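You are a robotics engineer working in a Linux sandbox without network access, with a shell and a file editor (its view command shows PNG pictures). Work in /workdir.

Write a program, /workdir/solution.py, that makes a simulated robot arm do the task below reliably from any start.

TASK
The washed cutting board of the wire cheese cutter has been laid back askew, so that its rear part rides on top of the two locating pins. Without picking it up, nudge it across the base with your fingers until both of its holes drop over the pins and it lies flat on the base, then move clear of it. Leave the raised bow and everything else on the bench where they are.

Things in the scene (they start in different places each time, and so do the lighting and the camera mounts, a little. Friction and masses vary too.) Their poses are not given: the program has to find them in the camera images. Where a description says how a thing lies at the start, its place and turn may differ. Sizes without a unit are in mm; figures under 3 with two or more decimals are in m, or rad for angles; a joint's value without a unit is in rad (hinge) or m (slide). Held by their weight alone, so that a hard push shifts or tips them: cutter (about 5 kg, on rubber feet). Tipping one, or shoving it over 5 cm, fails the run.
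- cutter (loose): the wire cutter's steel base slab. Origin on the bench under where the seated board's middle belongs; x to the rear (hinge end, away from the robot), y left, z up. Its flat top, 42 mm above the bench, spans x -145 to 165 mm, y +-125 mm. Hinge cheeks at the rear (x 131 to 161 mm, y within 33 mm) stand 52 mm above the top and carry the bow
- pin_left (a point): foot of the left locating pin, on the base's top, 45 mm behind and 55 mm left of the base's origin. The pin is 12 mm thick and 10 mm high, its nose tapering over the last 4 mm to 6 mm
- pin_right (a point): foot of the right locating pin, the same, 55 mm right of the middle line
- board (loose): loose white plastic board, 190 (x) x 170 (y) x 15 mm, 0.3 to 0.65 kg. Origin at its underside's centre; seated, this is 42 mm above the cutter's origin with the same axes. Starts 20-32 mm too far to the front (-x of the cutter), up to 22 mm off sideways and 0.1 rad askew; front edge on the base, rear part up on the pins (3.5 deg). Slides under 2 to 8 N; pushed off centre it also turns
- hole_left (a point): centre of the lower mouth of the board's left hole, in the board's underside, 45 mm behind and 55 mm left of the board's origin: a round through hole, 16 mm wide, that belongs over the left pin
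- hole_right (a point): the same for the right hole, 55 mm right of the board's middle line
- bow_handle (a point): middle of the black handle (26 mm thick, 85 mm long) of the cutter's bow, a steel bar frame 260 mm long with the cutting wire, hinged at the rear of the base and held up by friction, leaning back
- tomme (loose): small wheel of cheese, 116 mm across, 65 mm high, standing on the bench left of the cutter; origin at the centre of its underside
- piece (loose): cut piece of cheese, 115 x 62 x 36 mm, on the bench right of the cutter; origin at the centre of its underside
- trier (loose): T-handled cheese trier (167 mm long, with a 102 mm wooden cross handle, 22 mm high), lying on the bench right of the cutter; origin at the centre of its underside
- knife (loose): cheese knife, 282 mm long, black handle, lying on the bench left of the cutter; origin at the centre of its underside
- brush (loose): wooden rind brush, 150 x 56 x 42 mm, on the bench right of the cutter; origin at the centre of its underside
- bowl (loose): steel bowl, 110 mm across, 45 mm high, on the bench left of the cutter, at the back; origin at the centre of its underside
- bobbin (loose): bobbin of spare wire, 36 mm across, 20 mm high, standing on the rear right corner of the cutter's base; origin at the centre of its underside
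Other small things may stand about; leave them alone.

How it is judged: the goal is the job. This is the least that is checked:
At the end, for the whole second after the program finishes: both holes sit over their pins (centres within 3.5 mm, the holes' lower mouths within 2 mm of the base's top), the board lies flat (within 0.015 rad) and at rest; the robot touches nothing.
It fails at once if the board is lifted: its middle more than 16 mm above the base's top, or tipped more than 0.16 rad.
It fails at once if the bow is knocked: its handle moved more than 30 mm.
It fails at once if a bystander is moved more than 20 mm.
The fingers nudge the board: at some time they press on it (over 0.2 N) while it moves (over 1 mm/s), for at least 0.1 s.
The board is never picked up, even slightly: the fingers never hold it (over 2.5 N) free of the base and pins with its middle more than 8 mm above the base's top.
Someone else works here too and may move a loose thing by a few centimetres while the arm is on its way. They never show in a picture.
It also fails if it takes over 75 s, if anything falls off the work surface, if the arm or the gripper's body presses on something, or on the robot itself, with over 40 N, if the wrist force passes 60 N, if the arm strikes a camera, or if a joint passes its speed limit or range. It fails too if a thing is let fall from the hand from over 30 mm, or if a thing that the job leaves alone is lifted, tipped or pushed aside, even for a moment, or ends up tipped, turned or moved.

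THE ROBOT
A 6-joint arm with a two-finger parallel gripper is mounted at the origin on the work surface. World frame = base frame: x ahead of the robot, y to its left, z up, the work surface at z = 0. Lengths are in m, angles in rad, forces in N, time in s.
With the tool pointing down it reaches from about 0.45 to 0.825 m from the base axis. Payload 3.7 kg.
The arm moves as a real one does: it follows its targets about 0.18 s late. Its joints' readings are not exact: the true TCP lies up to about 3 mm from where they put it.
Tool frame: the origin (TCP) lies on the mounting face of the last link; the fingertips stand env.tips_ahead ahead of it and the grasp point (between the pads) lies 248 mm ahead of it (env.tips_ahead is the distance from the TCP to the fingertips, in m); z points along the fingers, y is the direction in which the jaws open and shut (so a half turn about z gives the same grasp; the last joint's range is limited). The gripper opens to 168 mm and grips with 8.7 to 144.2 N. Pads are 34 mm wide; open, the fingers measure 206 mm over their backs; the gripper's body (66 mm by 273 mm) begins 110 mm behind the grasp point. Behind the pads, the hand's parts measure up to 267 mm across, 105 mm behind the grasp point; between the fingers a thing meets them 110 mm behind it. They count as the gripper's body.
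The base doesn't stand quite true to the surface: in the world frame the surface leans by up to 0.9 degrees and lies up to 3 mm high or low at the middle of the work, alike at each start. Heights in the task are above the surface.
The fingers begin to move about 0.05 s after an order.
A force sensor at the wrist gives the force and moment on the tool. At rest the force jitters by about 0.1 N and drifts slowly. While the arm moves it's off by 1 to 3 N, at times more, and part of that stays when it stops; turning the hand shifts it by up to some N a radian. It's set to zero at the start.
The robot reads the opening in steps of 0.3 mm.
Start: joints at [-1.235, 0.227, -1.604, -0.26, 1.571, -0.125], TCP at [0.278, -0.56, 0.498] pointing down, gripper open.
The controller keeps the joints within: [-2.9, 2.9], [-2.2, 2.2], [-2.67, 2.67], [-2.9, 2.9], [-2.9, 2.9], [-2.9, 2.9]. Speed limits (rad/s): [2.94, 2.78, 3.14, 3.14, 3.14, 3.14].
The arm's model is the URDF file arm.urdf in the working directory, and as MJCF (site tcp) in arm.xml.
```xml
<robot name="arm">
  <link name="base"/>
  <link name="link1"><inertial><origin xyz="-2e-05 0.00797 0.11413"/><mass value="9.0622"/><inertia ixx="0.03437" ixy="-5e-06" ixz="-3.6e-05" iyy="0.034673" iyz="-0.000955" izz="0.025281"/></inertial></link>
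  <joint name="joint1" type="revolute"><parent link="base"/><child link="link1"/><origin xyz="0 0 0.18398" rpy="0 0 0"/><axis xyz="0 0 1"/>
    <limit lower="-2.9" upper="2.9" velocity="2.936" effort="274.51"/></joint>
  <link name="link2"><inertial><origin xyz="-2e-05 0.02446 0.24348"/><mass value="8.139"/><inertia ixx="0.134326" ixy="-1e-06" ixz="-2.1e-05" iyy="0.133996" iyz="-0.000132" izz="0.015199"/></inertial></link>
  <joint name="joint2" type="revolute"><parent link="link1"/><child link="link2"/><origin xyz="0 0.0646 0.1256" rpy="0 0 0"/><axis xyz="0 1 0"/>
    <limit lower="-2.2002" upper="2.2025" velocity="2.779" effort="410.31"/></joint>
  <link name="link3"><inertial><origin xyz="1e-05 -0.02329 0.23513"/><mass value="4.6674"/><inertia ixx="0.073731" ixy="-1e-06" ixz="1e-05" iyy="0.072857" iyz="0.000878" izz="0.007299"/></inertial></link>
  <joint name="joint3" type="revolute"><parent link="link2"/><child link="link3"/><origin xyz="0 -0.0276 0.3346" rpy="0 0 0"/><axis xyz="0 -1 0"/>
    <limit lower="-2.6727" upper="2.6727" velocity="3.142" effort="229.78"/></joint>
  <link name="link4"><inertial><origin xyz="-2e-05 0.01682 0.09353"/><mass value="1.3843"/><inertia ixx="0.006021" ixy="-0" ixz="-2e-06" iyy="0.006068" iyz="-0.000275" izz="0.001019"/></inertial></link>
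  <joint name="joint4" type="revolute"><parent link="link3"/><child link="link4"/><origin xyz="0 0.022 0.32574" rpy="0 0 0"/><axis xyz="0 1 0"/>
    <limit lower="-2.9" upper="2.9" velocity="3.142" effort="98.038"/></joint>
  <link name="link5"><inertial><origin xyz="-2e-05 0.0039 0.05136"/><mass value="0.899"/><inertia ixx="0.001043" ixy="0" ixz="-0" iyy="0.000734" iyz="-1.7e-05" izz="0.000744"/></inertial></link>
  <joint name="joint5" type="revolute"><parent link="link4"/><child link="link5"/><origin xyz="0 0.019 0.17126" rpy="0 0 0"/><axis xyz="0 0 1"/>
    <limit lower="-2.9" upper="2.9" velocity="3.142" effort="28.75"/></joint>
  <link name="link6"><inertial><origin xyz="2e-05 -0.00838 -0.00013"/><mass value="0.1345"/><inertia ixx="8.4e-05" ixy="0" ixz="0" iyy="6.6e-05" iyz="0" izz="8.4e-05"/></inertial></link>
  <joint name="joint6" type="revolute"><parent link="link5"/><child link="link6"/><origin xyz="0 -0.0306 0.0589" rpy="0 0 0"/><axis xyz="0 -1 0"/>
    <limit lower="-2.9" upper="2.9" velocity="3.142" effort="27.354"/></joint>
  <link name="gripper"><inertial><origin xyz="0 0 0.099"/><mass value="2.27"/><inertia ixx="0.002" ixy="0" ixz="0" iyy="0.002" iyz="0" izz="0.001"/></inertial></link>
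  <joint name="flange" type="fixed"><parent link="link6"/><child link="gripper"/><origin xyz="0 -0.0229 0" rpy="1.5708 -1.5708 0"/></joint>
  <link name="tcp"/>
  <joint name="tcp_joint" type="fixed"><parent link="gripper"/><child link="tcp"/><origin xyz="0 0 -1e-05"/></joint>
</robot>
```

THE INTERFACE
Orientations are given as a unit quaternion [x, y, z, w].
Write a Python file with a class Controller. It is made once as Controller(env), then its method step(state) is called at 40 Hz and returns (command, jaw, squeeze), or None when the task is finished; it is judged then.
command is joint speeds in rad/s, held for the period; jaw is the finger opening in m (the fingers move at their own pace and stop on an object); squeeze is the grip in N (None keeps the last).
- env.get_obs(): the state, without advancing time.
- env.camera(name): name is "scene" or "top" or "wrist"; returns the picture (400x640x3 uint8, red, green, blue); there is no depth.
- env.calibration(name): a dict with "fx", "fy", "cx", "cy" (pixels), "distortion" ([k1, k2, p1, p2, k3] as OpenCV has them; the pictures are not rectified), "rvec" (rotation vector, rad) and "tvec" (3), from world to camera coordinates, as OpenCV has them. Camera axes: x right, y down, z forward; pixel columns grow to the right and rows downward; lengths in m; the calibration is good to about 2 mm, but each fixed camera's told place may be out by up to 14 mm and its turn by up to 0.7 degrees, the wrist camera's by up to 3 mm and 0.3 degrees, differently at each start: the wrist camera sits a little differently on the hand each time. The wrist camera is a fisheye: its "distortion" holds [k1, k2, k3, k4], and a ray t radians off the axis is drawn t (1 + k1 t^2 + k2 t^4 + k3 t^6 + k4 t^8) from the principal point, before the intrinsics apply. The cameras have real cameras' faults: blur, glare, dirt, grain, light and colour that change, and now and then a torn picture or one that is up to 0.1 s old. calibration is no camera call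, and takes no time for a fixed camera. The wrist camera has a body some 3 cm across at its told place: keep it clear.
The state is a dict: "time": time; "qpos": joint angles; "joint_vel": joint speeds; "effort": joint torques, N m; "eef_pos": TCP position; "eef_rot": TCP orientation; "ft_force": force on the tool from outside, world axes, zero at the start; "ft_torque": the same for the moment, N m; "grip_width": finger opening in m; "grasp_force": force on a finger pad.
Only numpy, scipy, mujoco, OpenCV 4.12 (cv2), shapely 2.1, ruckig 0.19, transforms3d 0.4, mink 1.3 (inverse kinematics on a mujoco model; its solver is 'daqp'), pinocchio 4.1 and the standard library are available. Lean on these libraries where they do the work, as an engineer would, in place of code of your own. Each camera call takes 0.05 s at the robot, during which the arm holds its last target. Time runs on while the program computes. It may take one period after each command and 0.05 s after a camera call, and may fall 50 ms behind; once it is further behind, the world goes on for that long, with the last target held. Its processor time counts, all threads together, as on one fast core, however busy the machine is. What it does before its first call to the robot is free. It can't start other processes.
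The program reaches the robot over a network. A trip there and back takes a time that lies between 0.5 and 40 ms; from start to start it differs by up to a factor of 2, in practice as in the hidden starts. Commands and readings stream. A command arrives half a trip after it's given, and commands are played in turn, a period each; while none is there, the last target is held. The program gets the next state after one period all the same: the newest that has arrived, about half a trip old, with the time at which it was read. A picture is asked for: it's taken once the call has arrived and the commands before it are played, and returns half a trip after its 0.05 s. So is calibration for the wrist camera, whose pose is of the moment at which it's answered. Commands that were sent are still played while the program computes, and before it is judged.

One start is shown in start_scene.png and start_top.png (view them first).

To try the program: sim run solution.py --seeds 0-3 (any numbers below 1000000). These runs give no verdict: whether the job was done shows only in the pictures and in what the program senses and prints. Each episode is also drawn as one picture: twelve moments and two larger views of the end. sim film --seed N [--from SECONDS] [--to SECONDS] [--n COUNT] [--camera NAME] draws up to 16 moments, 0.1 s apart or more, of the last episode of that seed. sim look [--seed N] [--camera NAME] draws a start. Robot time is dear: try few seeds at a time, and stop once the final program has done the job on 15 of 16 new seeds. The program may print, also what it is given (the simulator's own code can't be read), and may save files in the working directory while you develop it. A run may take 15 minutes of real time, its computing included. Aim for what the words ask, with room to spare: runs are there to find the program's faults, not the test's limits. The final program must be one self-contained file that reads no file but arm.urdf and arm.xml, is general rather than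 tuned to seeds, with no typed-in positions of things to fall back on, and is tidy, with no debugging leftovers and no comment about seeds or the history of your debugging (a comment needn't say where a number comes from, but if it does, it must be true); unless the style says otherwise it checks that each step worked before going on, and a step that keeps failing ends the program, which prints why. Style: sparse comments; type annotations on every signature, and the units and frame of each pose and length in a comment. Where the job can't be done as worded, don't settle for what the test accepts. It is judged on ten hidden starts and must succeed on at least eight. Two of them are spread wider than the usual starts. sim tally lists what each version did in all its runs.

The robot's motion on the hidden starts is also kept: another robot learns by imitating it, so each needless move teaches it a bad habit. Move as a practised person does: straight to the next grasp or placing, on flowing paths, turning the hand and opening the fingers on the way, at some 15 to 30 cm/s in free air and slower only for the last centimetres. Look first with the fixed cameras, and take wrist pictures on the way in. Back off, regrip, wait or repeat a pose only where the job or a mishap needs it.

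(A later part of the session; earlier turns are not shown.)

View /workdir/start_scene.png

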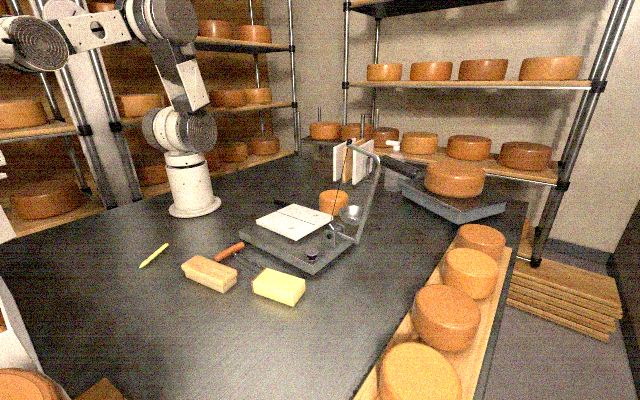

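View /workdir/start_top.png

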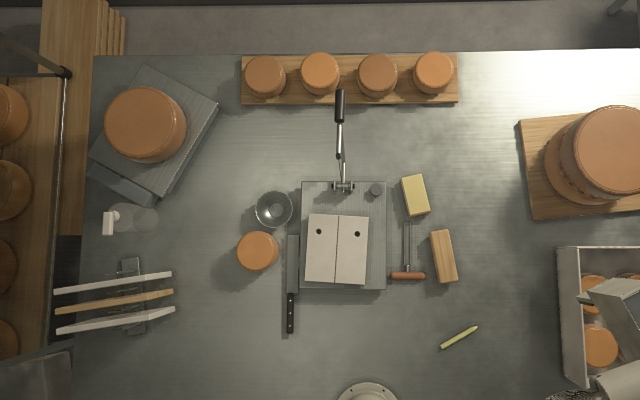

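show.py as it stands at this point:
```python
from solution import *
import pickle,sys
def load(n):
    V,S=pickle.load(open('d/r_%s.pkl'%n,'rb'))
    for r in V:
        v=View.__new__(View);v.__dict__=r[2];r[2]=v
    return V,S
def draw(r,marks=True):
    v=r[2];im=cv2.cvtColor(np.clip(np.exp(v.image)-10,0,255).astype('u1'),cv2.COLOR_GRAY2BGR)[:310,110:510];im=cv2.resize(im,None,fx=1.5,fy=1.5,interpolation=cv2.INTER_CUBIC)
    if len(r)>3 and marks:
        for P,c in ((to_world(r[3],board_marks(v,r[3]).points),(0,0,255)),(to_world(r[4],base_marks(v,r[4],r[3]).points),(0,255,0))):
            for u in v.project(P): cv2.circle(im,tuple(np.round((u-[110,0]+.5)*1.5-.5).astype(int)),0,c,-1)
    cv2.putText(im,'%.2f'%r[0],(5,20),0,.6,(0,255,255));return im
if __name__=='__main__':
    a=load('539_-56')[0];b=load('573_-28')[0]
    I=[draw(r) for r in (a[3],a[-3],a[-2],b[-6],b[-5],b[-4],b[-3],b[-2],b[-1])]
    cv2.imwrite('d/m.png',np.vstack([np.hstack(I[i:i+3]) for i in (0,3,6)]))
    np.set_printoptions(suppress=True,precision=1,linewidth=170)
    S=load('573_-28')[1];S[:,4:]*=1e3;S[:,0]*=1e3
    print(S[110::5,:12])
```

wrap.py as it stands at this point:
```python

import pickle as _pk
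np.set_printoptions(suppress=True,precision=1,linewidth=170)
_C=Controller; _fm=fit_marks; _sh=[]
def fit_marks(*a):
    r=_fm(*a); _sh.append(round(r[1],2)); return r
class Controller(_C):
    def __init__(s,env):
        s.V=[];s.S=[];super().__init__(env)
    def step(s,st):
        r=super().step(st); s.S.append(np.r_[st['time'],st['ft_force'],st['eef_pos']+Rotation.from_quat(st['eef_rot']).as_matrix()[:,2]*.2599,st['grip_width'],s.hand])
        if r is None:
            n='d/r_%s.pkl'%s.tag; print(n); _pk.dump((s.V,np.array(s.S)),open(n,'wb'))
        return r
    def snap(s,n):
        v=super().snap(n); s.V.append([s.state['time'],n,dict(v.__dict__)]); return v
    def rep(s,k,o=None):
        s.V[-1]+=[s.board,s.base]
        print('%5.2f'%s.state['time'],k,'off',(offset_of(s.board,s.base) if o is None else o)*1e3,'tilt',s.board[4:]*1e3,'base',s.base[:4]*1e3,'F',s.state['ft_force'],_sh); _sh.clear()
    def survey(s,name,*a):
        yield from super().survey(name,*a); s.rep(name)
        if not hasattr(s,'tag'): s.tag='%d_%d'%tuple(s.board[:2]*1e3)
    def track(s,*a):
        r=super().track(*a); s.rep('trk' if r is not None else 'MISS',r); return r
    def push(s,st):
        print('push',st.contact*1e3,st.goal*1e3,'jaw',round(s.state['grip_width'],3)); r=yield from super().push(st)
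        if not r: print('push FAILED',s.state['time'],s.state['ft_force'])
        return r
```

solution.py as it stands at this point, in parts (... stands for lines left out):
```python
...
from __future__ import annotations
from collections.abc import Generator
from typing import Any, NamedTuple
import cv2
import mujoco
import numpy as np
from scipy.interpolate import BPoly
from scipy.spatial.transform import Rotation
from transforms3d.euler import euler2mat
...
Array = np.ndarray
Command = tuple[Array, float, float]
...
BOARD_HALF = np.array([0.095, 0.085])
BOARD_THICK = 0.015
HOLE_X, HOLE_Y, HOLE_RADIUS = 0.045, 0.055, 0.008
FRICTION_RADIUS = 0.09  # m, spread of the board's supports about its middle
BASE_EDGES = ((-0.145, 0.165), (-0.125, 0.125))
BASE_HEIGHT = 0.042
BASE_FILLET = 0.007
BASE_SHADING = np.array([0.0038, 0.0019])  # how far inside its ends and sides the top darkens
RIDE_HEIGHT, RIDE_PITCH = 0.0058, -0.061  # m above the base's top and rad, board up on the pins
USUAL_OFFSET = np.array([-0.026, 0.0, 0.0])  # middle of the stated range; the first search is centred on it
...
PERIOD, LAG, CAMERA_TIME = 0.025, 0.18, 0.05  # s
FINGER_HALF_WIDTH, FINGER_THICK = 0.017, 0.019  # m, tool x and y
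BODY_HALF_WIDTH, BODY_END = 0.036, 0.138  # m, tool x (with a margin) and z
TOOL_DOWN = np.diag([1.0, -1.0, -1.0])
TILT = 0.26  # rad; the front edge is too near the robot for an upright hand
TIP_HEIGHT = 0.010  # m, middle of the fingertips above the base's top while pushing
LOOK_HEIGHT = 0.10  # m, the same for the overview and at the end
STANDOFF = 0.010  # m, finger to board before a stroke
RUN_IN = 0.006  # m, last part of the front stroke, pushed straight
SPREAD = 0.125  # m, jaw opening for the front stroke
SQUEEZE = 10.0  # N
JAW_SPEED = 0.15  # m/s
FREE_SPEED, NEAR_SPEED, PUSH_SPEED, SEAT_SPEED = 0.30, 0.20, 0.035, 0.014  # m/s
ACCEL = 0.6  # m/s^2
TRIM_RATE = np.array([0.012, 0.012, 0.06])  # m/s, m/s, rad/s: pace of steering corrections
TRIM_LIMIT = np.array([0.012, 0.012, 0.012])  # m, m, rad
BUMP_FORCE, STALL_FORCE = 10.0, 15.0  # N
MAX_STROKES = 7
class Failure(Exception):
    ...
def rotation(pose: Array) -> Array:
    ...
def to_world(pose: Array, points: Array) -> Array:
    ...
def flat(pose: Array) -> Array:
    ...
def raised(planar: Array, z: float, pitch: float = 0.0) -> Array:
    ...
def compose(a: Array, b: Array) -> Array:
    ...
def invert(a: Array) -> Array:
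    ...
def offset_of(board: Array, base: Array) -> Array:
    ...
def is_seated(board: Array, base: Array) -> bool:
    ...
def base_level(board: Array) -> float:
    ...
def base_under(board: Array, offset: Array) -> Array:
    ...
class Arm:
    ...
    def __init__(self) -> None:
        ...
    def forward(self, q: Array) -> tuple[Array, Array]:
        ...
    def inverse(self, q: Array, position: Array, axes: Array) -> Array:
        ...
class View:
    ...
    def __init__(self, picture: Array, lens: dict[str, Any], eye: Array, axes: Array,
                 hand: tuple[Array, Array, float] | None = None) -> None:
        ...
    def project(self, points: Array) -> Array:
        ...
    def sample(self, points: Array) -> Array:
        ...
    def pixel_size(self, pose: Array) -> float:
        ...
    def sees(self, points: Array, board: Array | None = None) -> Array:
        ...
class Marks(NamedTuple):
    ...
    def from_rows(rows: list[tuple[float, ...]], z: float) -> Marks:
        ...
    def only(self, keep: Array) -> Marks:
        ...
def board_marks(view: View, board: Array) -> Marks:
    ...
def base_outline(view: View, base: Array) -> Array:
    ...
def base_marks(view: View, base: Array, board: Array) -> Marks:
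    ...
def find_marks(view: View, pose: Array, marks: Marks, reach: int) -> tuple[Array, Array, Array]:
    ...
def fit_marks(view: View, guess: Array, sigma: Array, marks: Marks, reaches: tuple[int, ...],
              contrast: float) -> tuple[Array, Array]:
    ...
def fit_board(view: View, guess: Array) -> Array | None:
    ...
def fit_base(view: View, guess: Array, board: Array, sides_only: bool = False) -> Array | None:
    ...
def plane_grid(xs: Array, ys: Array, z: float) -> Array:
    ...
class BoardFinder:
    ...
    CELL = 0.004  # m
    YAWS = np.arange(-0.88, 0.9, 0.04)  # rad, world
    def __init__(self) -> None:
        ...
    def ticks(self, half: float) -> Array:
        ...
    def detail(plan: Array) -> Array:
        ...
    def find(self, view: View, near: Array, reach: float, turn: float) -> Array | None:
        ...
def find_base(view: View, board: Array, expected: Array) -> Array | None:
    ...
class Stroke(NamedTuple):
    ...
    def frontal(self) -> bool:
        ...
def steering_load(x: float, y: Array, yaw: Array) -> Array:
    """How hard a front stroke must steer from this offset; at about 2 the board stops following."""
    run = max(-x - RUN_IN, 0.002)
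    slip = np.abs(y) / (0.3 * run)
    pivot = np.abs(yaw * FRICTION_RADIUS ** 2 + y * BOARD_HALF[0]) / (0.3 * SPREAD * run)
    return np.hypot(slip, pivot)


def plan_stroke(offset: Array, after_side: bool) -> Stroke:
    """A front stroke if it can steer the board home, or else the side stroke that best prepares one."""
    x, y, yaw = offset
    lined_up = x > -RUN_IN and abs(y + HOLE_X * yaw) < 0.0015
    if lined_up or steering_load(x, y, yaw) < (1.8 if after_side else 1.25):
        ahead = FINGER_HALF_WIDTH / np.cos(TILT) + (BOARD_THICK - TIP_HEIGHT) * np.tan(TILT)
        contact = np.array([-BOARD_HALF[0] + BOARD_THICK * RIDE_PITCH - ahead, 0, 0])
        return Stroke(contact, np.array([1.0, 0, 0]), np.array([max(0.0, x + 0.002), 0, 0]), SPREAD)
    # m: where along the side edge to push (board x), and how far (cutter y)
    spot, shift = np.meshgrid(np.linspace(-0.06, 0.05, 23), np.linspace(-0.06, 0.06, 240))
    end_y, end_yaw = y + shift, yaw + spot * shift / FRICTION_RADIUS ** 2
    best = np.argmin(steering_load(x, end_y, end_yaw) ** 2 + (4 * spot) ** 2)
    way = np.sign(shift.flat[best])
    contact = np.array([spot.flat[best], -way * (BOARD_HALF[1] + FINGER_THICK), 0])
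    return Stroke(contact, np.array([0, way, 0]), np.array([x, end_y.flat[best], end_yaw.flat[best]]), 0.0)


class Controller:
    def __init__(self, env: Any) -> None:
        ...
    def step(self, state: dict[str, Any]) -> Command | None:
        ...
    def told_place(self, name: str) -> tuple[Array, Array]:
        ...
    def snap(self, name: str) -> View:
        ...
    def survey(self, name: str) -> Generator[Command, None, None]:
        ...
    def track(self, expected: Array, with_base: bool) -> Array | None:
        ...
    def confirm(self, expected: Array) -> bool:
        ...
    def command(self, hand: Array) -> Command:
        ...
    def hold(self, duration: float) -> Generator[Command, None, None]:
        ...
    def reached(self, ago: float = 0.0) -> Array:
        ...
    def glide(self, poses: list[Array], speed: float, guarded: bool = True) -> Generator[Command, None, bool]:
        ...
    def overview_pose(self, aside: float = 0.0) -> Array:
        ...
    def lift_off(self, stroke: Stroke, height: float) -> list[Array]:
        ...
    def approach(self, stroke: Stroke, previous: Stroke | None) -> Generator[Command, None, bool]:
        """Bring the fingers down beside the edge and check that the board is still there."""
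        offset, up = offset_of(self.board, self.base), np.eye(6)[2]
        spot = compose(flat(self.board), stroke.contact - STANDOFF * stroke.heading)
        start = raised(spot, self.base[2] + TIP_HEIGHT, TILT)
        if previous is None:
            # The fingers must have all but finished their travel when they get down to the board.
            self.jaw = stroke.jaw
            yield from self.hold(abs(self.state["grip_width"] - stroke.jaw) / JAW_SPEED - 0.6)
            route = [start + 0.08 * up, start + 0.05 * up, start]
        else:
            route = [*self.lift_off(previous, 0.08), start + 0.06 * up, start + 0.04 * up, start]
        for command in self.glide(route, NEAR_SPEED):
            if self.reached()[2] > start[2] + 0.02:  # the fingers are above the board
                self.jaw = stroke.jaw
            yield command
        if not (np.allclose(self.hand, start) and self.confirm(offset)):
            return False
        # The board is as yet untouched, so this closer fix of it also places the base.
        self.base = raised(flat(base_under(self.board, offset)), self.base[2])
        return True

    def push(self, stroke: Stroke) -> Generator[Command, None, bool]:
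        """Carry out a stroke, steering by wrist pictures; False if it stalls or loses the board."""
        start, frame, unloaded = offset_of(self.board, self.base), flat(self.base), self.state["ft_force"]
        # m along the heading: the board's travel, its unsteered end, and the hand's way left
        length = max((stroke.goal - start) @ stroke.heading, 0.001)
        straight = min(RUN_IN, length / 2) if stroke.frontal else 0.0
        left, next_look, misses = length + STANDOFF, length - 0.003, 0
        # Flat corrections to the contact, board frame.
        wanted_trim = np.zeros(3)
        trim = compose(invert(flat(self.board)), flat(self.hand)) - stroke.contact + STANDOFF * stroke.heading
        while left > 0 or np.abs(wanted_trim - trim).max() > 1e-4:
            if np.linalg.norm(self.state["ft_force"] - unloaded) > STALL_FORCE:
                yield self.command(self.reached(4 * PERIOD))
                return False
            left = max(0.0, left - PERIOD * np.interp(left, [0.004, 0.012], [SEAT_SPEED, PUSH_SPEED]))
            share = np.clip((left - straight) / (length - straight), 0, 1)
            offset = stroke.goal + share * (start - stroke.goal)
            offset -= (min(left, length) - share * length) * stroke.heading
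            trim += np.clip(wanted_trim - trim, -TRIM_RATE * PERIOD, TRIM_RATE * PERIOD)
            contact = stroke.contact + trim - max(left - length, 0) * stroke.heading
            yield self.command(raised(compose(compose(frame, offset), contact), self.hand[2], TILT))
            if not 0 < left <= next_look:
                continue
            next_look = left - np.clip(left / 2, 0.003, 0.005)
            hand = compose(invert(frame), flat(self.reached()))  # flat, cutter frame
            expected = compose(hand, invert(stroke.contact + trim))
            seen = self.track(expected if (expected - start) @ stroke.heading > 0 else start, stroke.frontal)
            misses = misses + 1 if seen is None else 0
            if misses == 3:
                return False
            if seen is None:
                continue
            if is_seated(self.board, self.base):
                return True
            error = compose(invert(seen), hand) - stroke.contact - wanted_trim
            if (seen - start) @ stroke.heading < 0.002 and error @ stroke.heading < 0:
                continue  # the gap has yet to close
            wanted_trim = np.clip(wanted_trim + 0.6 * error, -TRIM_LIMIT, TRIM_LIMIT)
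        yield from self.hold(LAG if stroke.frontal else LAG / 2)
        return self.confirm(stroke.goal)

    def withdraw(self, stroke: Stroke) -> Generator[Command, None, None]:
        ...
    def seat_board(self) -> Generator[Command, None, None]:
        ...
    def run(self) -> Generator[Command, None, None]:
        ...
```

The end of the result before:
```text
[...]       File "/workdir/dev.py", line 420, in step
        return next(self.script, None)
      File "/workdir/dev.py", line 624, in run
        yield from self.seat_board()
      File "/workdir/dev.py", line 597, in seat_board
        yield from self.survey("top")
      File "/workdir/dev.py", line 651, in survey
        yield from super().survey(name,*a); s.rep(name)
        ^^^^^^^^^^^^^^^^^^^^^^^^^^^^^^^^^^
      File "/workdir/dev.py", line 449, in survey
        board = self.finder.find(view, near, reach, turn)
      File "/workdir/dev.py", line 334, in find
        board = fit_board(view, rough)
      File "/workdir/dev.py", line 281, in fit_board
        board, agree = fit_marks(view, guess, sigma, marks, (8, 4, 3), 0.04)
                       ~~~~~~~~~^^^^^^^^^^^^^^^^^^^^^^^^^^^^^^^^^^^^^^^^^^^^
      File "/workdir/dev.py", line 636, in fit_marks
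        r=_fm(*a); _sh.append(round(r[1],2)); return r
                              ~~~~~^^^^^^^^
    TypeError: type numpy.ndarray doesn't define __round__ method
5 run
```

```bash
cd /workdir; sed -i 's/round(r\[1\],2)/round(float(r[1].mean()),2)/' wrap.py; cat solution.py wrap.py > dev.py; sim run dev.py --seeds 1 | tee d/o; grep -q Traceback d/o || sim run dev.py --seeds 2-5
```

```text
seed 1: ran (11.82 s, 0.23 s of it while the program computed)
  peaks (forces smoothed over 0.04 s; joint_speed as a share of its limit): {'wrist_N': 3.42, 'joint_speed': 0.25}
  printed:
     0.05 top off [-24.2  13.7   8.4] tilt [-61.1  -0. ] base [478.  153.3  41.7 225.4] F [-0.   0.   0.1] [1.0, 0.92]
     3.63 wrist off [-27.2  15.3   4.9] tilt [-54.1  -0.5] base [492.4 136.5  41.7 226.6] F [ 1.   1.5 -1.3] [0.9, 0.76]
     4.84 trk off [-27.6  15.5   4.2] tilt [-51.6   3.4] base [492.4 136.5  41.7 226.6] F [ 0.7  1.1 -0.9] [0.98]
    push [  0. 104.   0.] [-27.2  -0.    4.9] jaw 0.001
     5.27 trk off [-26.7  15.5   4.5] tilt [-54.2   5.2] base [491.9 136.6  41.7 225.9] F [ 0.6  1.2 -0.6] [0.98]
     5.50 trk off [-26.8  15.2   0.2] tilt [-49.2   7.8] base [491.9 136.6  41.7 225.9] F [0.  1.8 0.9] [0.97]
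     5.78 trk off [-28.4   8.6  -4.6] tilt [-52.9   2.5] base [491.9 136.6  41.7 225.9] F [-0.3  2.5  0.9] [0.97]
     6.05 trk off [-28.2   3.3  -7.5] tilt [-50.9   4.3] base [491.9 136.6  41.7 225.9] F [-0.   2.1  1.5] [0.98]
     6.28 trk off [-29.2   0.2 -10.4] tilt [-51.3   1.9] base [491.9 136.6  41.7 225.9] F [-0.2  2.1  1.1] [0.98]
     7.88 trk off [-28.8  -1.1  -9.1] tilt [-53.    2.3] base [491.9 136.6  41.7 225.9] F [ 0.3  1.1 -1. ] [0.95]
    push [-114.8    0.     0. ] [0. 0. 0.] jaw 0.125
     8.30 trk off [-28.9  -1.9  -3.6] tilt [-55.1   2.1] base [492.5 135.5  41.7 227.2] F [-0.2  1.4  0.4] [0.92, 0.9]
     8.50 trk off [-26.6  -1.9  -3.2] tilt [-55.2   1. ] base [492.5 135.5  41.7 227.2] F [-1.   0.5  0.4] [0.9, 0.97]
     8.70 trk off [-21.   -1.6  -0.4] tilt [-57.    1.3] base [492.5 135.5  41.7 227.2] F [-1.   0.3 -0.9] [0.9, 0.94]
     8.90 trk off [-15.4  -0.7  -0.3] tilt [-59.3   1.4] base [492.5 135.5  41.7 227.2] F [-1.4  0.3 -1. ] [0.9, 0.97]
     9.18 trk off [-8.1  0.  -0.5] tilt [-60.4   1.7] base [492.5 135.5  41.7 227.2] F [-0.3  0.7 -0.6] [0.9, 0.94]
     9.46 trk off [ 1.1 -1.6 -3.3] tilt [6.4 1.1] base [492.5 135.5  41.7 227.2] F [ 0.2  1.  -0.5] [0.95, 0.91]
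    10.46 wrist off [ 2.9 -1.1 -7.4] tilt [3.5 2.9] base [490.5 136.9  42.2 224.8] F [0.5 0.9 1. ] [0.99, 0.98]
    The board lies flat over both pins.
    d/r_451_161.pkl
seed 1 drawn, picture: /workdir/pics/film_14_1.png
1 run
seed 2: ran (11.2 s, 0.21 s of it while the program computed)
  peaks (forces smoothed over 0.04 s; joint_speed as a share of its limit): {'wrist_N': 5.59, 'joint_speed': 0.2}
  printed:
     0.05 top off [-20.8 -13.1 -46.4] tilt [-60.9  -0.1] base [ 555.6  -35.6   43.2 -203.2] F [ 0.   0.1 -0.1] [1.0, 0.95]
     2.83 wrist off [-22.9 -13.1 -46.7] tilt [-65.   -6.6] base [ 547.6  -35.4   39.  -200.9] F [-0.6  0.3 -1.2] [0.98, 1.0]
     4.12 trk off [-23.7 -17.1 -54.4] tilt [-57.6  -5.1] base [ 547.6  -35.4   39.  -200.9] F [-0.4 -0.3 -0.6] [1.0]
    push [  25. -104.    0.] [-22.9   0.2  -5.6] jaw 0.001
     4.55 trk off [-22.3 -14.1 -42.6] tilt [-54.8 -12. ] base [ 546.1  -39.4   39.  -208.7] F [ 0.   0.1 -0.1] [1.0]
     4.83 trk off [-24.   -9.5 -18.8] tilt [-58.8  -8.8] base [ 546.1  -39.4   39.  -208.7] F [ 0.4 -0.6  0.1] [0.98]
     5.11 trk off [-24.7  -5.6   5.4] tilt [-53.6 -11.4] base [ 546.1  -39.4   39.  -208.7] F [-0.3 -2.   0.9] [1.0]
     5.38 trk off [-24.9  -2.6  17.9] tilt [-51.9 -12.9] base [ 546.1  -39.4   39.  -208.7] F [-0.4 -1.1  1.4] [1.0]
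     7.06 trk off [-27.   -0.8  13.3] tilt [-58.6  -7.4] base [ 546.1  -39.4   39.  -208.7] F [ 0.2  0.3 -0.6] [0.93]
    push [-114.8    0.     0. ] [0. 0. 0.] jaw 0.125
     7.48 trk off [-24.8  -0.2  14. ] tilt [-59.3  -9.3] base [ 544.4  -37.3   39.  -213.3] F [ 0.2 -0.  -0. ] [0.94, 1.0]
     7.68 trk off [-22.1  -0.1   9.8] tilt [-60.8  -8.3] base [ 544.4  -37.3   39.  -213.3] F [-2.3 -0.4  3.1] [0.95, 0.91]
     7.88 trk off [-16.9   0.5   6.2] tilt [-63.   -8.1] base [ 544.4  -37.3   39.  -213.3] F [-2.7 -0.   3.2] [0.93, 0.94]
     8.13 trk off [-10.2   0.4   2.5] tilt [-65.4  -8. ] base [ 544.4  -37.3   39.  -213.3] F [-2.   0.7  3.7] [0.95, 1.0]
     8.38 trk off [-5.7  0.2 -0.2] tilt [-65.1  -7.3] base [ 544.4  -37.3   39.  -213.3] F [-2.   0.5  2.8] [0.94, 1.0]
     8.83 trk off [ 1.7 -1.4  3.4] tilt [ 2.2 -7. ] base [ 544.4  -37.3   39.  -213.3] F [ 0.  -0.2 -0. ] [0.94]
     9.84 wrist off [1.  0.9 0.4] tilt [-1.4 -6.3] base [ 545.1  -39.9   43.1 -210. ] F [ 0.1 -0.1  0.6] [0.97, 1.0]
    The board lies flat over both pins.
    d/r_532_-44.pkl
seed 3: ran (8.39 s, 0.23 s of it while the program computed)
  peaks (forces smoothed over 0.04 s; joint_speed as a share of its limit): {'wrist_N': 5.24, 'joint_speed': 0.22}
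  printed:
     0.05 top off [-26.2   0.7  48.8] tilt [-60.9  -0. ] base [507.    9.   42.5  39.4] F [ 0.1 -0.1  0.2] [1.0, 1.0]
     3.09 wrist off [-26.6  -0.6  46.5] tilt [-57.1  -3.7] base [511.4  24.4  41.8  41.6] F [-1.4  0.5 -0.8] [0.95, 0.88]
     4.42 trk off [-28.   -3.2  40.6] tilt [-53.2  -1.3] base [511.4  24.4  41.8  41.6] F [-0.3  0.2 -0.7] [0.95]
    push [-114.8    0.     0. ] [0. 0. 0.] jaw 0.125
     4.85 trk off [-26.3  -0.3  39.6] tilt [-56.3  -0.2] base [510.2  21.6  41.8  35.7] F [-3.5  0.8  0.4] [0.97, 0.97]
     5.05 trk off [-22.2  -0.6  35.1] tilt [-57.5   1.1] base [510.2  21.6  41.8  35.7] F [-2.2 -0.7  0.8] [0.97, 0.97]
     5.25 trk off [-16.9   0.1  21.5] tilt [-59.3   1.2] base [510.2  21.6  41.8  35.7] F [-2.3 -0.9  1.2] [0.97, 1.0]
     5.48 trk off [-11.5   0.4   9.7] tilt [-62.3   0.7] base [510.2  21.6  41.8  35.7] F [-1.9 -0.1  0.4] [0.97, 1.0]
     5.76 trk off [-6.3  0.3  1.3] tilt [-64.4  -0.9] base [510.2  21.6  41.8  35.7] F [-1.4  0.1  0.3] [0.95, 1.0]
     6.03 trk off [ 0.9  0.3 -6.3] tilt [3.7 1.9] base [510.2  21.6  41.8  35.7] F [-0.5 -0.  -0. ] [0.96, 1.0]
     7.03 wrist off [ 0.5  0.5 -2.7] tilt [-1.5 -0.6] base [510.7  21.7  43.3  35.6] F [-0.1 -0.5  0.3] [0.96, 1.0]
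    The board lies flat over both pins.
    d/r_480_8.pkl
seed 4: ran (12.28 s, 0.23 s of it while the program computed)
  peaks (forces smoothed over 0.04 s; joint_speed as a share of its limit): {'wrist_N': 3.71, 'joint_speed': 0.21}
  printed:
     0.05 top off [-26.5  25.    0.5] tilt [-61.1  -0. ] base [ 539.4   51.    41.2 -222.9] F [-0.   0.  -0.1] [0.98, 1.0]
     3.36 wrist off [-27.2  25.4  -1.8] tilt [-56.9  -1.7] base [ 552.2   49.    39.3 -210.1] F [1.3 0.6 0.3] [0.97, 0.89]
     4.68 trk off [-29.1  22.9   6.4] tilt [-64.6 -15.8] base [ 552.2   49.    39.3 -210.1] F [ 1.  -0.6 -1.1] [0.95]
    push [  0. 104.   0.] [-27.2   0.   -1.8] jaw 0.001
     5.11 trk off [-26.8  25.9  -4.3] tilt [-64.9 -12.1] base [ 550.    47.1   39.3 -201.9] F [ 0.3  0.1 -0.4] [0.95]
     5.31 trk off [-27.   22.3  -6.7] tilt [-61.5 -10.5] base [ 550.    47.1   39.3 -201.9] F [0.9 1.8 1.7] [0.95]
     5.52 trk off [-27.7  16.4  -6.8] tilt [-62.8 -11.5] base [ 550.    47.1   39.3 -201.9] F [1.  1.8 0.9] [0.95]
     5.77 trk off [-27.8  10.1  -7.9] tilt [-63.3 -10.9] base [ 550.    47.1   39.3 -201.9] F [0.7 1.3 1.8] [0.95]
     6.02 trk off [-28.2   5.4 -12.8] tilt [-63.4 -11.5] base [ 550.    47.1   39.3 -201.9] F [0.8 1.5 1.7] [0.94]
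     6.39 trk off [-28.4   1.1 -13.7] tilt [-62.9 -11. ] base [ 550.    47.1   39.3 -201.9] F [0.7 0.8 1.3] [0.95]
     7.99 trk off [-27.5   1.2 -20.8] tilt [-53.1   0.9] base [ 550.    47.1   39.3 -201.9] F [ 0.1  0.8 -0.9] [0.98]
    push [-114.8    0.     0. ] [0. 0. 0.] jaw 0.125
     8.42 trk off [-28.1  -1.7 -16.4] tilt [-52.7  -0. ] base [ 550.9   46.8   39.3 -209. ] F [-2.4 -0.6 -0.1] [0.98, 1.0]
     8.62 trk off [-23.8  -1.4 -14. ] tilt [-57.    0.3] base [ 550.9   46.8   39.3 -209. ] F [-1.4 -0.1  1.5] [0.97, 0.97]
     8.82 trk off [-18.9  -1.3  -9.8] tilt [-58.9   0.3] base [ 550.9   46.8   39.3 -209. ] F [-1.7  0.1  2. ] [0.95, 0.97]
     9.02 trk off [-14.2  -0.5  -5.9] tilt [-59.8   1.2] base [ 550.9   46.8   39.3 -209. ] F [-1.4  0.   2. ] [0.97, 0.94]
     9.29 trk off [-7.8 -0.   2.8] tilt [-61.   1.] base [ 550.9   46.8   39.3 -209. ] F [-0.7  0.1  1.9] [0.97, 0.97]
     9.57 trk off [-3.8 -0.   0.5] tilt [-54.8   1.2] base [ 550.9   46.8   39.3 -209. ] F [ 0.1 -0.5  0.4] [0.98, 0.94]
     9.92 trk off [ 1.6  3.  -3. ] tilt [5.6 0.6] base [ 550.9   46.8   39.3 -209. ] F [ 0.5 -0.5 -0.1] [0.97]
    10.92 wrist off [0.9 0.7 0.2] tilt [-1.4 -1.3] base [ 552.2   49.4   39.4 -212.5] F [0.4 0.1 0.4] [0.99, 1.0]
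    The board lies flat over both pins.
    d/r_519_81.pkl
seed 5: ran (11.05 s, 0.22 s of it while the program computed)
  peaks (forces smoothed over 0.04 s; joint_speed as a share of its limit): {'wrist_N': 2.3, 'joint_speed': 0.2}
  printed:
     0.05 top off [-26.8  -4.1 -91.3] tilt [-61.1  -0. ] base [ 546.    26.    41.6 -115.4] F [-0.2 -0.   0.1] [0.99, 0.97]
     3.01 wrist off [-28.1  -4.1 -94.3] tilt [-56.7  -4.6] base [ 553.3   24.2   40.3 -109.6] F [ 0.6 -0.4 -0.4] [0.98, 0.94]
     4.36 trk off [-27.1  -5.  -94.2] tilt [-58.5  -2.9] base [ 553.3   24.2   40.3 -109.6] F [ 0.7 -0.2 -0.1] [0.88]
    push [  50. -104.    0.] [-28.1   2.1 -55.6] jaw 0.001
     4.93 trk off [-28.3  -4.  -92.8] tilt [-61.1  -3. ] base [ 554.1   23.2   40.3 -109.5] F [-0.3 -0.9 -0.2] [0.9]
     5.31 trk off [-29.4  -0.7 -54.2] tilt [-57.6  -8.1] base [ 554.1   23.2   40.3 -109.5] F [ 0.3 -0.9  0.1] [0.9]
     7.11 trk off [-32.    0.6 -52. ] tilt [-55.5  -1.3] base [ 554.1   23.2   40.3 -109.5] F [-0.7 -0.5 -0.7] [0.87]
    push [-114.8    0.     0. ] [0. 0. 0.] jaw 0.125
     7.54 trk off [-28.3  -0.3 -52.7] tilt [-57.  -4.] base [ 551.8   24.7   40.3 -107.3] F [-1.4 -0.6  0.8] [0.88, 0.73]
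     7.74 trk off [-23.    0.6 -48.2] tilt [-61.1  -4.4] base [ 551.8   24.7   40.3 -107.3] F [-1.5 -0.   0.9] [0.87, 0.87]
     7.94 trk off [-18.3   0.9 -33.7] tilt [-62.3  -4.7] base [ 551.8   24.7   40.3 -107.3] F [-0.9  0.2  1.4] [0.88, 0.87]
     8.14 trk off [-14.6   0.1 -24.8] tilt [-64.3  -3.8] base [ 551.8   24.7   40.3 -107.3] F [-0.8 -0.2 -0.1] [0.89, 0.81]
     8.42 trk off [-8.3 -0.6 -7. ] tilt [-65.3  -4.1] base [ 551.8   24.7   40.3 -107.3] F [-0.6 -0.1 -0.1] [0.89, 0.88]
     8.69 trk off [-0.2 -0.7 -1.3] tilt [ 2.  -9.7] base [ 551.8   24.7   40.3 -107.3] F [ 0.4 -0.6 -0.4] [0.87, 0.71]
     9.69 wrist off [ 2.   0.2 -2.1] tilt [-4.4 -2.6] base [ 551.3   23.8   39.3 -111.9] F [ 0.4 -0.4  1.3] [0.95, 1.0]
    The board lies flat over both pins.
    d/r_518_25.pkl
seed 2 drawn, picture: /workdir/pics/film_18_2.png
seed 3 drawn, picture: /workdir/pics/film_18_3.png
seed 4 drawn, picture: /workdir/pics/film_18_4.png
seed 5 drawn, picture: /workdir/pics/film_18_5.png
4 run
```

```bash
cd /workdir; sim film --seed 1 --from 0 --to 4.4 --n 12 --camera top | tee d/o; cp $(grep -o '/workdir/pics/[^ ]*png' d/o) d/f.png; sim tally
```

View /workdir/d/f.png

```text
picture: /workdir/pics/part_0_1.png
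version 1, probe0.py: 1 runs, on seeds 0; peak wrist force 0 N, highest fall 0 mm, largest shift of a thing to be left alone 0 mm
version 2, probe1.py: 4 runs, on seeds 8-11; peak wrist force 2 N, highest fall 0 mm, largest shift of a thing to be left alone 0 mm
version 3, dev.py: 3 runs, on seeds 8-10; peak wrist force 4 N, highest fall 1 mm, largest shift of a thing to be left alone 0 mm
version 4, dev.py: 5 runs, on seeds 1-5; peak wrist force 0 N, highest fall 0 mm, largest shift of a thing to be left alone 0 mm
version 5, dev.py: 5 runs, on seeds 1-5; peak wrist force 6 N, highest fall 1 mm, largest shift of a thing to be left alone 0 mm
The program as it stands hasn't run.
```

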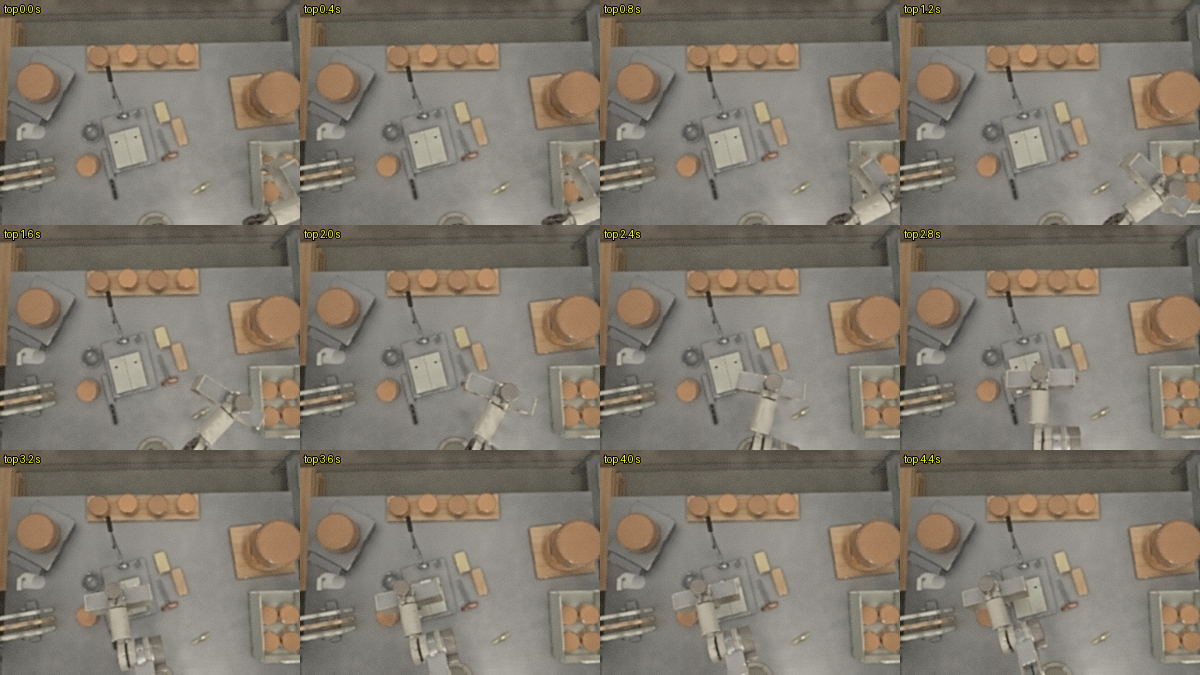

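```bash
cd /workdir; python - <<'E'
s=open('solution.py').read()
def R(a,b):
    global s
    assert s.count(a)==1,a
    s=s.replace(a,b)
R('''        yield from self.hold(LAG if stroke.frontal else LAG / 2)
        return self.confirm(stroke.goal)
''','''        return (yield from self.follow_through(stroke))

    def follow_through(self, stroke: Stroke) -> Generator[Command, None, bool]:
        """Check where the stroke left the board, and push on a little if it fell short."""
        for _ in range(4):
            yield from self.hold(LAG / 2)
            if not self.confirm(stroke.goal):
                return False
            offset = offset_of(self.board, self.base)
            short = (stroke.goal - offset) @ stroke.heading  # m
            if stroke.frontal:
                short, done = OVERRUN - offset[0], not is_lined_up(offset, 0.003)
            else:
                done = steering_load(*offset) < EASY_LOAD
            if done or short < 0.001 or is_seated(self.board, self.base):
                return True
            onward = compose(flat(self.hand), min(short, 0.003) * stroke.heading)
            if not (yield from self.glide([raised(onward, self.hand[2], TILT)], SEAT_SPEED)):
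                return False
        return False
''')
R('''def plan_stroke''','''def is_lined_up(offset: Array, tolerance: float) -> bool:
    """Whether the holes are within `tolerance` (m, cutter y) of the pins."""
    return bool(abs(offset[1] + HOLE_X * offset[2]) < tolerance)


def plan_stroke''')
R('''    lined_up = x > -RUN_IN and abs(y + HOLE_X * yaw) < 0.0015
    if lined_up or steering_load(x, y, yaw) < (1.8 if after_side else 1.25):''','''    almost_home = x > -RUN_IN and is_lined_up(offset, 0.0015)
    if almost_home or steering_load(x, y, yaw) < (HARD_LOAD if after_side else EASY_LOAD):''')
R("SPREAD = 0.125","OVERRUN = 0.002  # m, how far past its place a board that has not dropped is pushed\nEASY_LOAD, HARD_LOAD = 1.25, 1.8  # steering loads accepted at first, and after a side stroke\nSPREAD = 0.125")
R("        start = raised(spot, self.base[2] + TIP_HEIGHT, TILT)\n","        level = 0.65 * self.base[2] + 0.35 * BASE_HEIGHT  # m, world z: seen and stated both err a little\n        start = raised(spot, level + TIP_HEIGHT, TILT)\n")
open('solution.py','w').write(s)
E
cat > injA.py <<'E'

_W=Controller
class Controller(_W):
    n=0
    def survey(s,name):
        yield from super().survey(name); s.n+=1
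        if s.n==1: d=np.array([-.04,.03,0,0,0,0])
        elif s.n==2: d=np.array([.03,0,0,0,0,0])
        else: return
        s.board=s.board+d; s.base=s.base+d
E
cat > injB.py <<'E'

_W=Controller; _fb=fit_base; BIAS=[np.array([0,.007,0])]
def fit_base(v,g,b,sides_only=False):
    if sides_only: g=raised(compose(flat(g),-BIAS[0]),g[2])
    r=_fb(v,g,b,sides_only)
    return r if r is None else raised(compose(flat(r),BIAS[0]),r[2])
class Controller(_W):
    def withdraw(s,st):
        BIAS[0]=np.zeros(3); yield from super().withdraw(st)
E
cat solution.py wrap.py injA.py > devA.py; cat solution.py wrap.py injB.py > devB.py; sim run devA.py --seeds 3; sim run devB.py --seeds 6
```

```text
seed 3: ran (4.53 s, 0.17 s of it while the program computed)
  peaks (forces smoothed over 0.04 s; joint_speed as a share of its limit): {'wrist_N': 1.36, 'joint_speed': 0.23}
  printed:
     0.05 top off [-26.2   0.7  48.8] tilt [-60.9  -0. ] base [507.    9.   42.5  39.4] F [ 0.1 -0.1  0.2] [1.0, 1.0]
     3.15 wrist off [ 6.2  0.  45.8] tilt [-59.2  -3.9] base [477.9  20.6  43.2  38. ] F [-0.5  0.7 -0.7] [0.94, 0.88]
    Giving up: the board lies beyond the pins, and the bow is in the way of pushing it back.
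    d/r_480_8.pkl
seed 3 drawn, picture: /workdir/pics/film_19_3.png
1 run
seed 6: ran (13.29 s, 0.31 s of it while the program computed)
  peaks (forces smoothed over 0.04 s; joint_speed as a share of its limit): {'wrist_N': 4.84, 'joint_speed': 0.22}
  printed:
     0.05 top off [-22.2   0.6  41.1] tilt [-60.9  -0. ] base [560.3 -78.6  42.2 -60.6] F [-0.1 -0.   0.1] [1.0, 0.93]
     2.90 wrist off [-24.1   0.6  32.4] tilt [-60.3  -3.9] base [568.5 -72.5  43.8 -63.1] F [-0.9  0.3 -0.9] [0.97, 0.98]
     4.21 trk off [-24.7  -0.   32.1] tilt [-53.8  -2.1] base [568.5 -72.5  43.8 -63.1] F [-1.   0.1 -0.2] [0.92]
    push [-114.8    0.     0. ] [0. 0. 0.] jaw 0.125
     4.63 trk off [-23.9   1.   30.3] tilt [-55.6  -2.7] base [567.8 -73.   43.8 -63.4] F [-3.3 -0.8  1.3] [0.91, 0.87]
     4.83 trk off [-19.9   1.   29.3] tilt [-59.3  -1.6] base [567.8 -73.   43.8 -63.4] F [-2.5 -0.   2.5] [0.91, 0.81]
     5.03 trk off [-14.8   1.3  19.3] tilt [-61.4  -1.9] base [567.8 -73.   43.8 -63.4] F [-2.9  0.1  2.8] [0.9, 0.78]
     5.32 trk off [-8.1  0.8  2.8] tilt [-64.4  -2. ] base [567.8 -73.   43.8 -63.4] F [-1.8  0.1  1.3] [0.9, 0.81]
     5.59 trk off [-4.3  0.7 -3.3] tilt [-65.4  -2.4] base [567.8 -73.   43.8 -63.4] F [-2.   0.2  1.2] [0.93, 0.91]
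     5.89 trk off [-0.9 -0.3  1.8] tilt [-66.3  -2.5] base [567.8 -73.   43.8 -63.4] F [-1.8 -0.   1.4] [0.94]
     6.27 trk off [ 1.9 -0.3  3.1] tilt [-68.5  -2.2] base [567.8 -73.   43.8 -63.4] F [-2.2  0.2  2. ] [0.94]
     7.44 wrist off [2.1 7.  4.1] tilt [-67.2  -0.8] base [568.3 -79.8  44.  -63.4] F [ 0.3 -0.3  0.9] [0.96, 0.92]
     9.14 trk off [ 0.   5.1 16.5] tilt [-80.2 -16.6] base [568.3 -79.8  44.  -63.4] F [-0.8  0.3 -0. ] [0.94]
    push [ 10. 104.   0.] [ 2.1  0.2 -4.3] jaw 0.001
     9.69 trk off [2.3 5.6 0.8] tilt [-79.3 -12.9] base [566.2 -81.6  44.  -51.1] F [-0.8 -0.3  0.1] [0.9]
     9.97 trk off [ 0.4 -2.5 16.8] tilt [-103.   -39.5] base [566.2 -81.6  44.  -51.1] F [-0.9  0.3  0. ] [0.73]
    10.39 MISS off [ 0.4 -2.5 16.8] tilt [-103.   -39.5] base [566.2 -81.6  44.  -51.1] F [-1.1 -0.1 -0.3] [0.53]
    10.44 MISS off [ 0.4 -2.5 16.8] tilt [-103.   -39.5] base [566.2 -81.6  44.  -51.1] F [-0.8 -0.  -0.1] [0.47]
    10.49 MISS off [ 0.4 -2.5 16.8] tilt [-103.   -39.5] base [566.2 -81.6  44.  -51.1] F [-0.8  0.4  0.1] [0.52]
    push FAILED 10.4917 [-0.8  0.4  0.1]
    11.92 wrist off [ -0.4  -0.5 -30.3] tilt [ 0.6 -0.5] base [568.3 -79.7  44.  -60.9] F [-0.5 -0.9  0.5] [0.93, 0.85]
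    The board lies flat over both pins.
    d/r_538_-76.pkl
seed 6 drawn, picture: /workdir/pics/film_20_6.png
1 run
```

```bash
cd /workdir; cat > t3.py <<'E'
from show import *
import glob
np.set_printoptions(suppress=True,precision=1,linewidth=170)
a=load('480_8')[0];b=load('538_-76')[0]
I=[draw(r) for r in (a[1],b[-7],b[-6],b[-5],b[-3],b[-1])]
cv2.imwrite('d/m.png',np.vstack([np.hstack(I[i:i+3]) for i in (0,3)]))
for n in ('538_-76','532_-44','519_81','539_-56'):
  print(n)
  for t,nm,v,bo,ba in [r for r in load(n)[0] if len(r)>3]:
    if nm=='top' or v.hand[2]>.01 or v.eye[2]>.28: continue
    out=[]
    for pitch in (RIDE_PITCH,0):
        g=raised(flat(bo),ba[2]-.095*pitch,pitch);m=board_marks(v,g)
        p,ag=fit_marks(v,g,np.array([1,1,.003,1,.002,.002]),m,(8,4,3),.04)
        out+=[offset_of(p,ba)*1e3,np.r_[p[2]-g[2],p[4:]]*1e3,round(ag.mean(),2),'|']
    print(round(t,2),*out)
E
python t3.py
```

View /workdir/d/m.png

```text
538_-76
9.14 [0.9 7.3 1.9] [  0.6 -61.5  -0.6] 0.92 | [  1.2   7.6 -44.5] [ 6.9 -1.3 -0.9] 0.75 |
9.69 [  2.9   7.2 -10.4] [  0.4 -61.7  -0.2] 0.92 | [  3.6   8.3 -53. ] [ 7.8 -1.3 -0.4] 0.69 |
9.97 [23.6 19.7  6.5] [ 24.5 -60.3  -1.9] 0.42 | [  0.8   2.6 -37.1] [-0.5  0.3 -0.7] 0.92 |
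10.39 [21.8 18.   3.9] [ 23.1 -59.7  -2.6] 0.45 | [  0.9   1.7 -37.6] [-0.8  0.5 -1. ] 0.9 |
10.44 [22.5 18.1  6.5] [ 23.5 -60.2  -2.3] 0.4 | [  1.    1.7 -37.6] [-0.7  0.4 -0.9] 0.89 |
10.49 [21.9 18.6  6.4] [ 23.2 -59.3  -2.9] 0.42 | [  0.8   2.2 -38.2] [-1.   0.4 -1. ] 0.89 |
532_-44
4.12 [-24.2 -16.5 -58. ] [  2.4 -61.1  -0.3] 1.0 | [-24.  -17.  -12.7] [ 8.9 -0.4  0.6] 0.8 |
4.55 [-23.5 -12.5 -50.5] [  2.3 -61.3  -0.6] 1.0 | [-18.1 -13.9  12.2] [9.3 0.1 1.5] 0.57 |
4.83 [-25.   -8.2 -23.8] [  1.5 -61.4  -0.4] 0.98 | [-20.   -9.7  41.4] [8.7 0.4 1.8] 0.57 |
5.11 [-25.8  -4.1  -2.4] [  1.6 -61.1  -0.4] 1.0 | [-23.2  -5.1  55.4] [ 8.4 -0.1  1.3] 0.74 |
5.38 [-26.2  -0.8   9.2] [  1.6 -61.1  -0.4] 1.0 | [-20.1  -1.8  64.6] [ 8.8 -0.5  0.9] 0.57 |
519_81
4.68 [-28.   24.6   0.3] [ -1.3 -60.4  -1. ] 0.94 | [-27.2  26.3 -38.8] [ 6.9 -1.3  0.1] 0.82 |
5.11 [-26.   27.1  -9.8] [ -1.3 -60.6  -0.9] 0.95 | [-25.   28.9 -48.7] [ 7.  -1.2 -0. ] 0.81 |
5.31 [-26.2  23.4 -10.2] [ -1.4 -60.3  -0.9] 0.94 | [-25.4  24.9 -45.8] [ 6.8 -1.2  0.2] 0.81 |
5.52 [-26.9  17.5 -11.3] [ -1.3 -60.4  -1. ] 0.95 | [-26.   19.2 -47.7] [ 7.  -1.1  0. ] 0.81 |
5.77 [-27.1  11.1 -12.2] [ -1.4 -60.5  -0.8] 0.95 | [-26.1  12.9 -48.8] [ 7.1 -1.2  0.2] 0.8 |
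6.02 [-27.4   6.5 -17.5] [ -1.3 -60.4  -0.9] 0.94 | [-26.5   8.2 -54.1] [ 7.1 -1.3  0.2] 0.81 |
6.39 [-27.6   2.2 -18.2] [ -1.4 -60.4  -1. ] 0.95 | [-26.7   3.9 -54.9] [ 7.  -1.3  0.3] 0.81 |
539_-56
4.41 [-23.   15.9 -90.6] [ -0.3 -61.2   0.3] 0.66 | [ -26.2   17.5 -128.3] [ 7.2 -0.7  0.2] 0.54 |
4.62 [-23.2  15.6 -92.4] [ -0.5 -61.    0.2] 0.68 | [ -26.2   16.9 -125. ] [ 6.8 -1.6  0.7] 0.54 |
4.82 [-22.9  14.4 -81.2] [ -0.2 -60.9   0.1] 0.69 | [ -25.7   15.3 -110.3] [ 6.7 -2.1  1.1] 0.55 |
5.09 [-21.9   7.5 -35.4] [ -0.4 -61.    0.1] 0.68 | [-24.6   8.4 -64.1] [ 6.6 -2.3  1.2] 0.55 |
5.37 [-21.9   3.3 -20.6] [ -0.1 -61.    0.1] 0.69 | [-24.8   4.1 -50.8] [ 6.9 -1.7  0.9] 0.55 |
5.72 [-22.   -0.4  -3.4] [  0.  -61.    0.2] 0.68 | [-24.3   0.2 -26.8] [ 7.  -4.   1.8] 0.59 |
```

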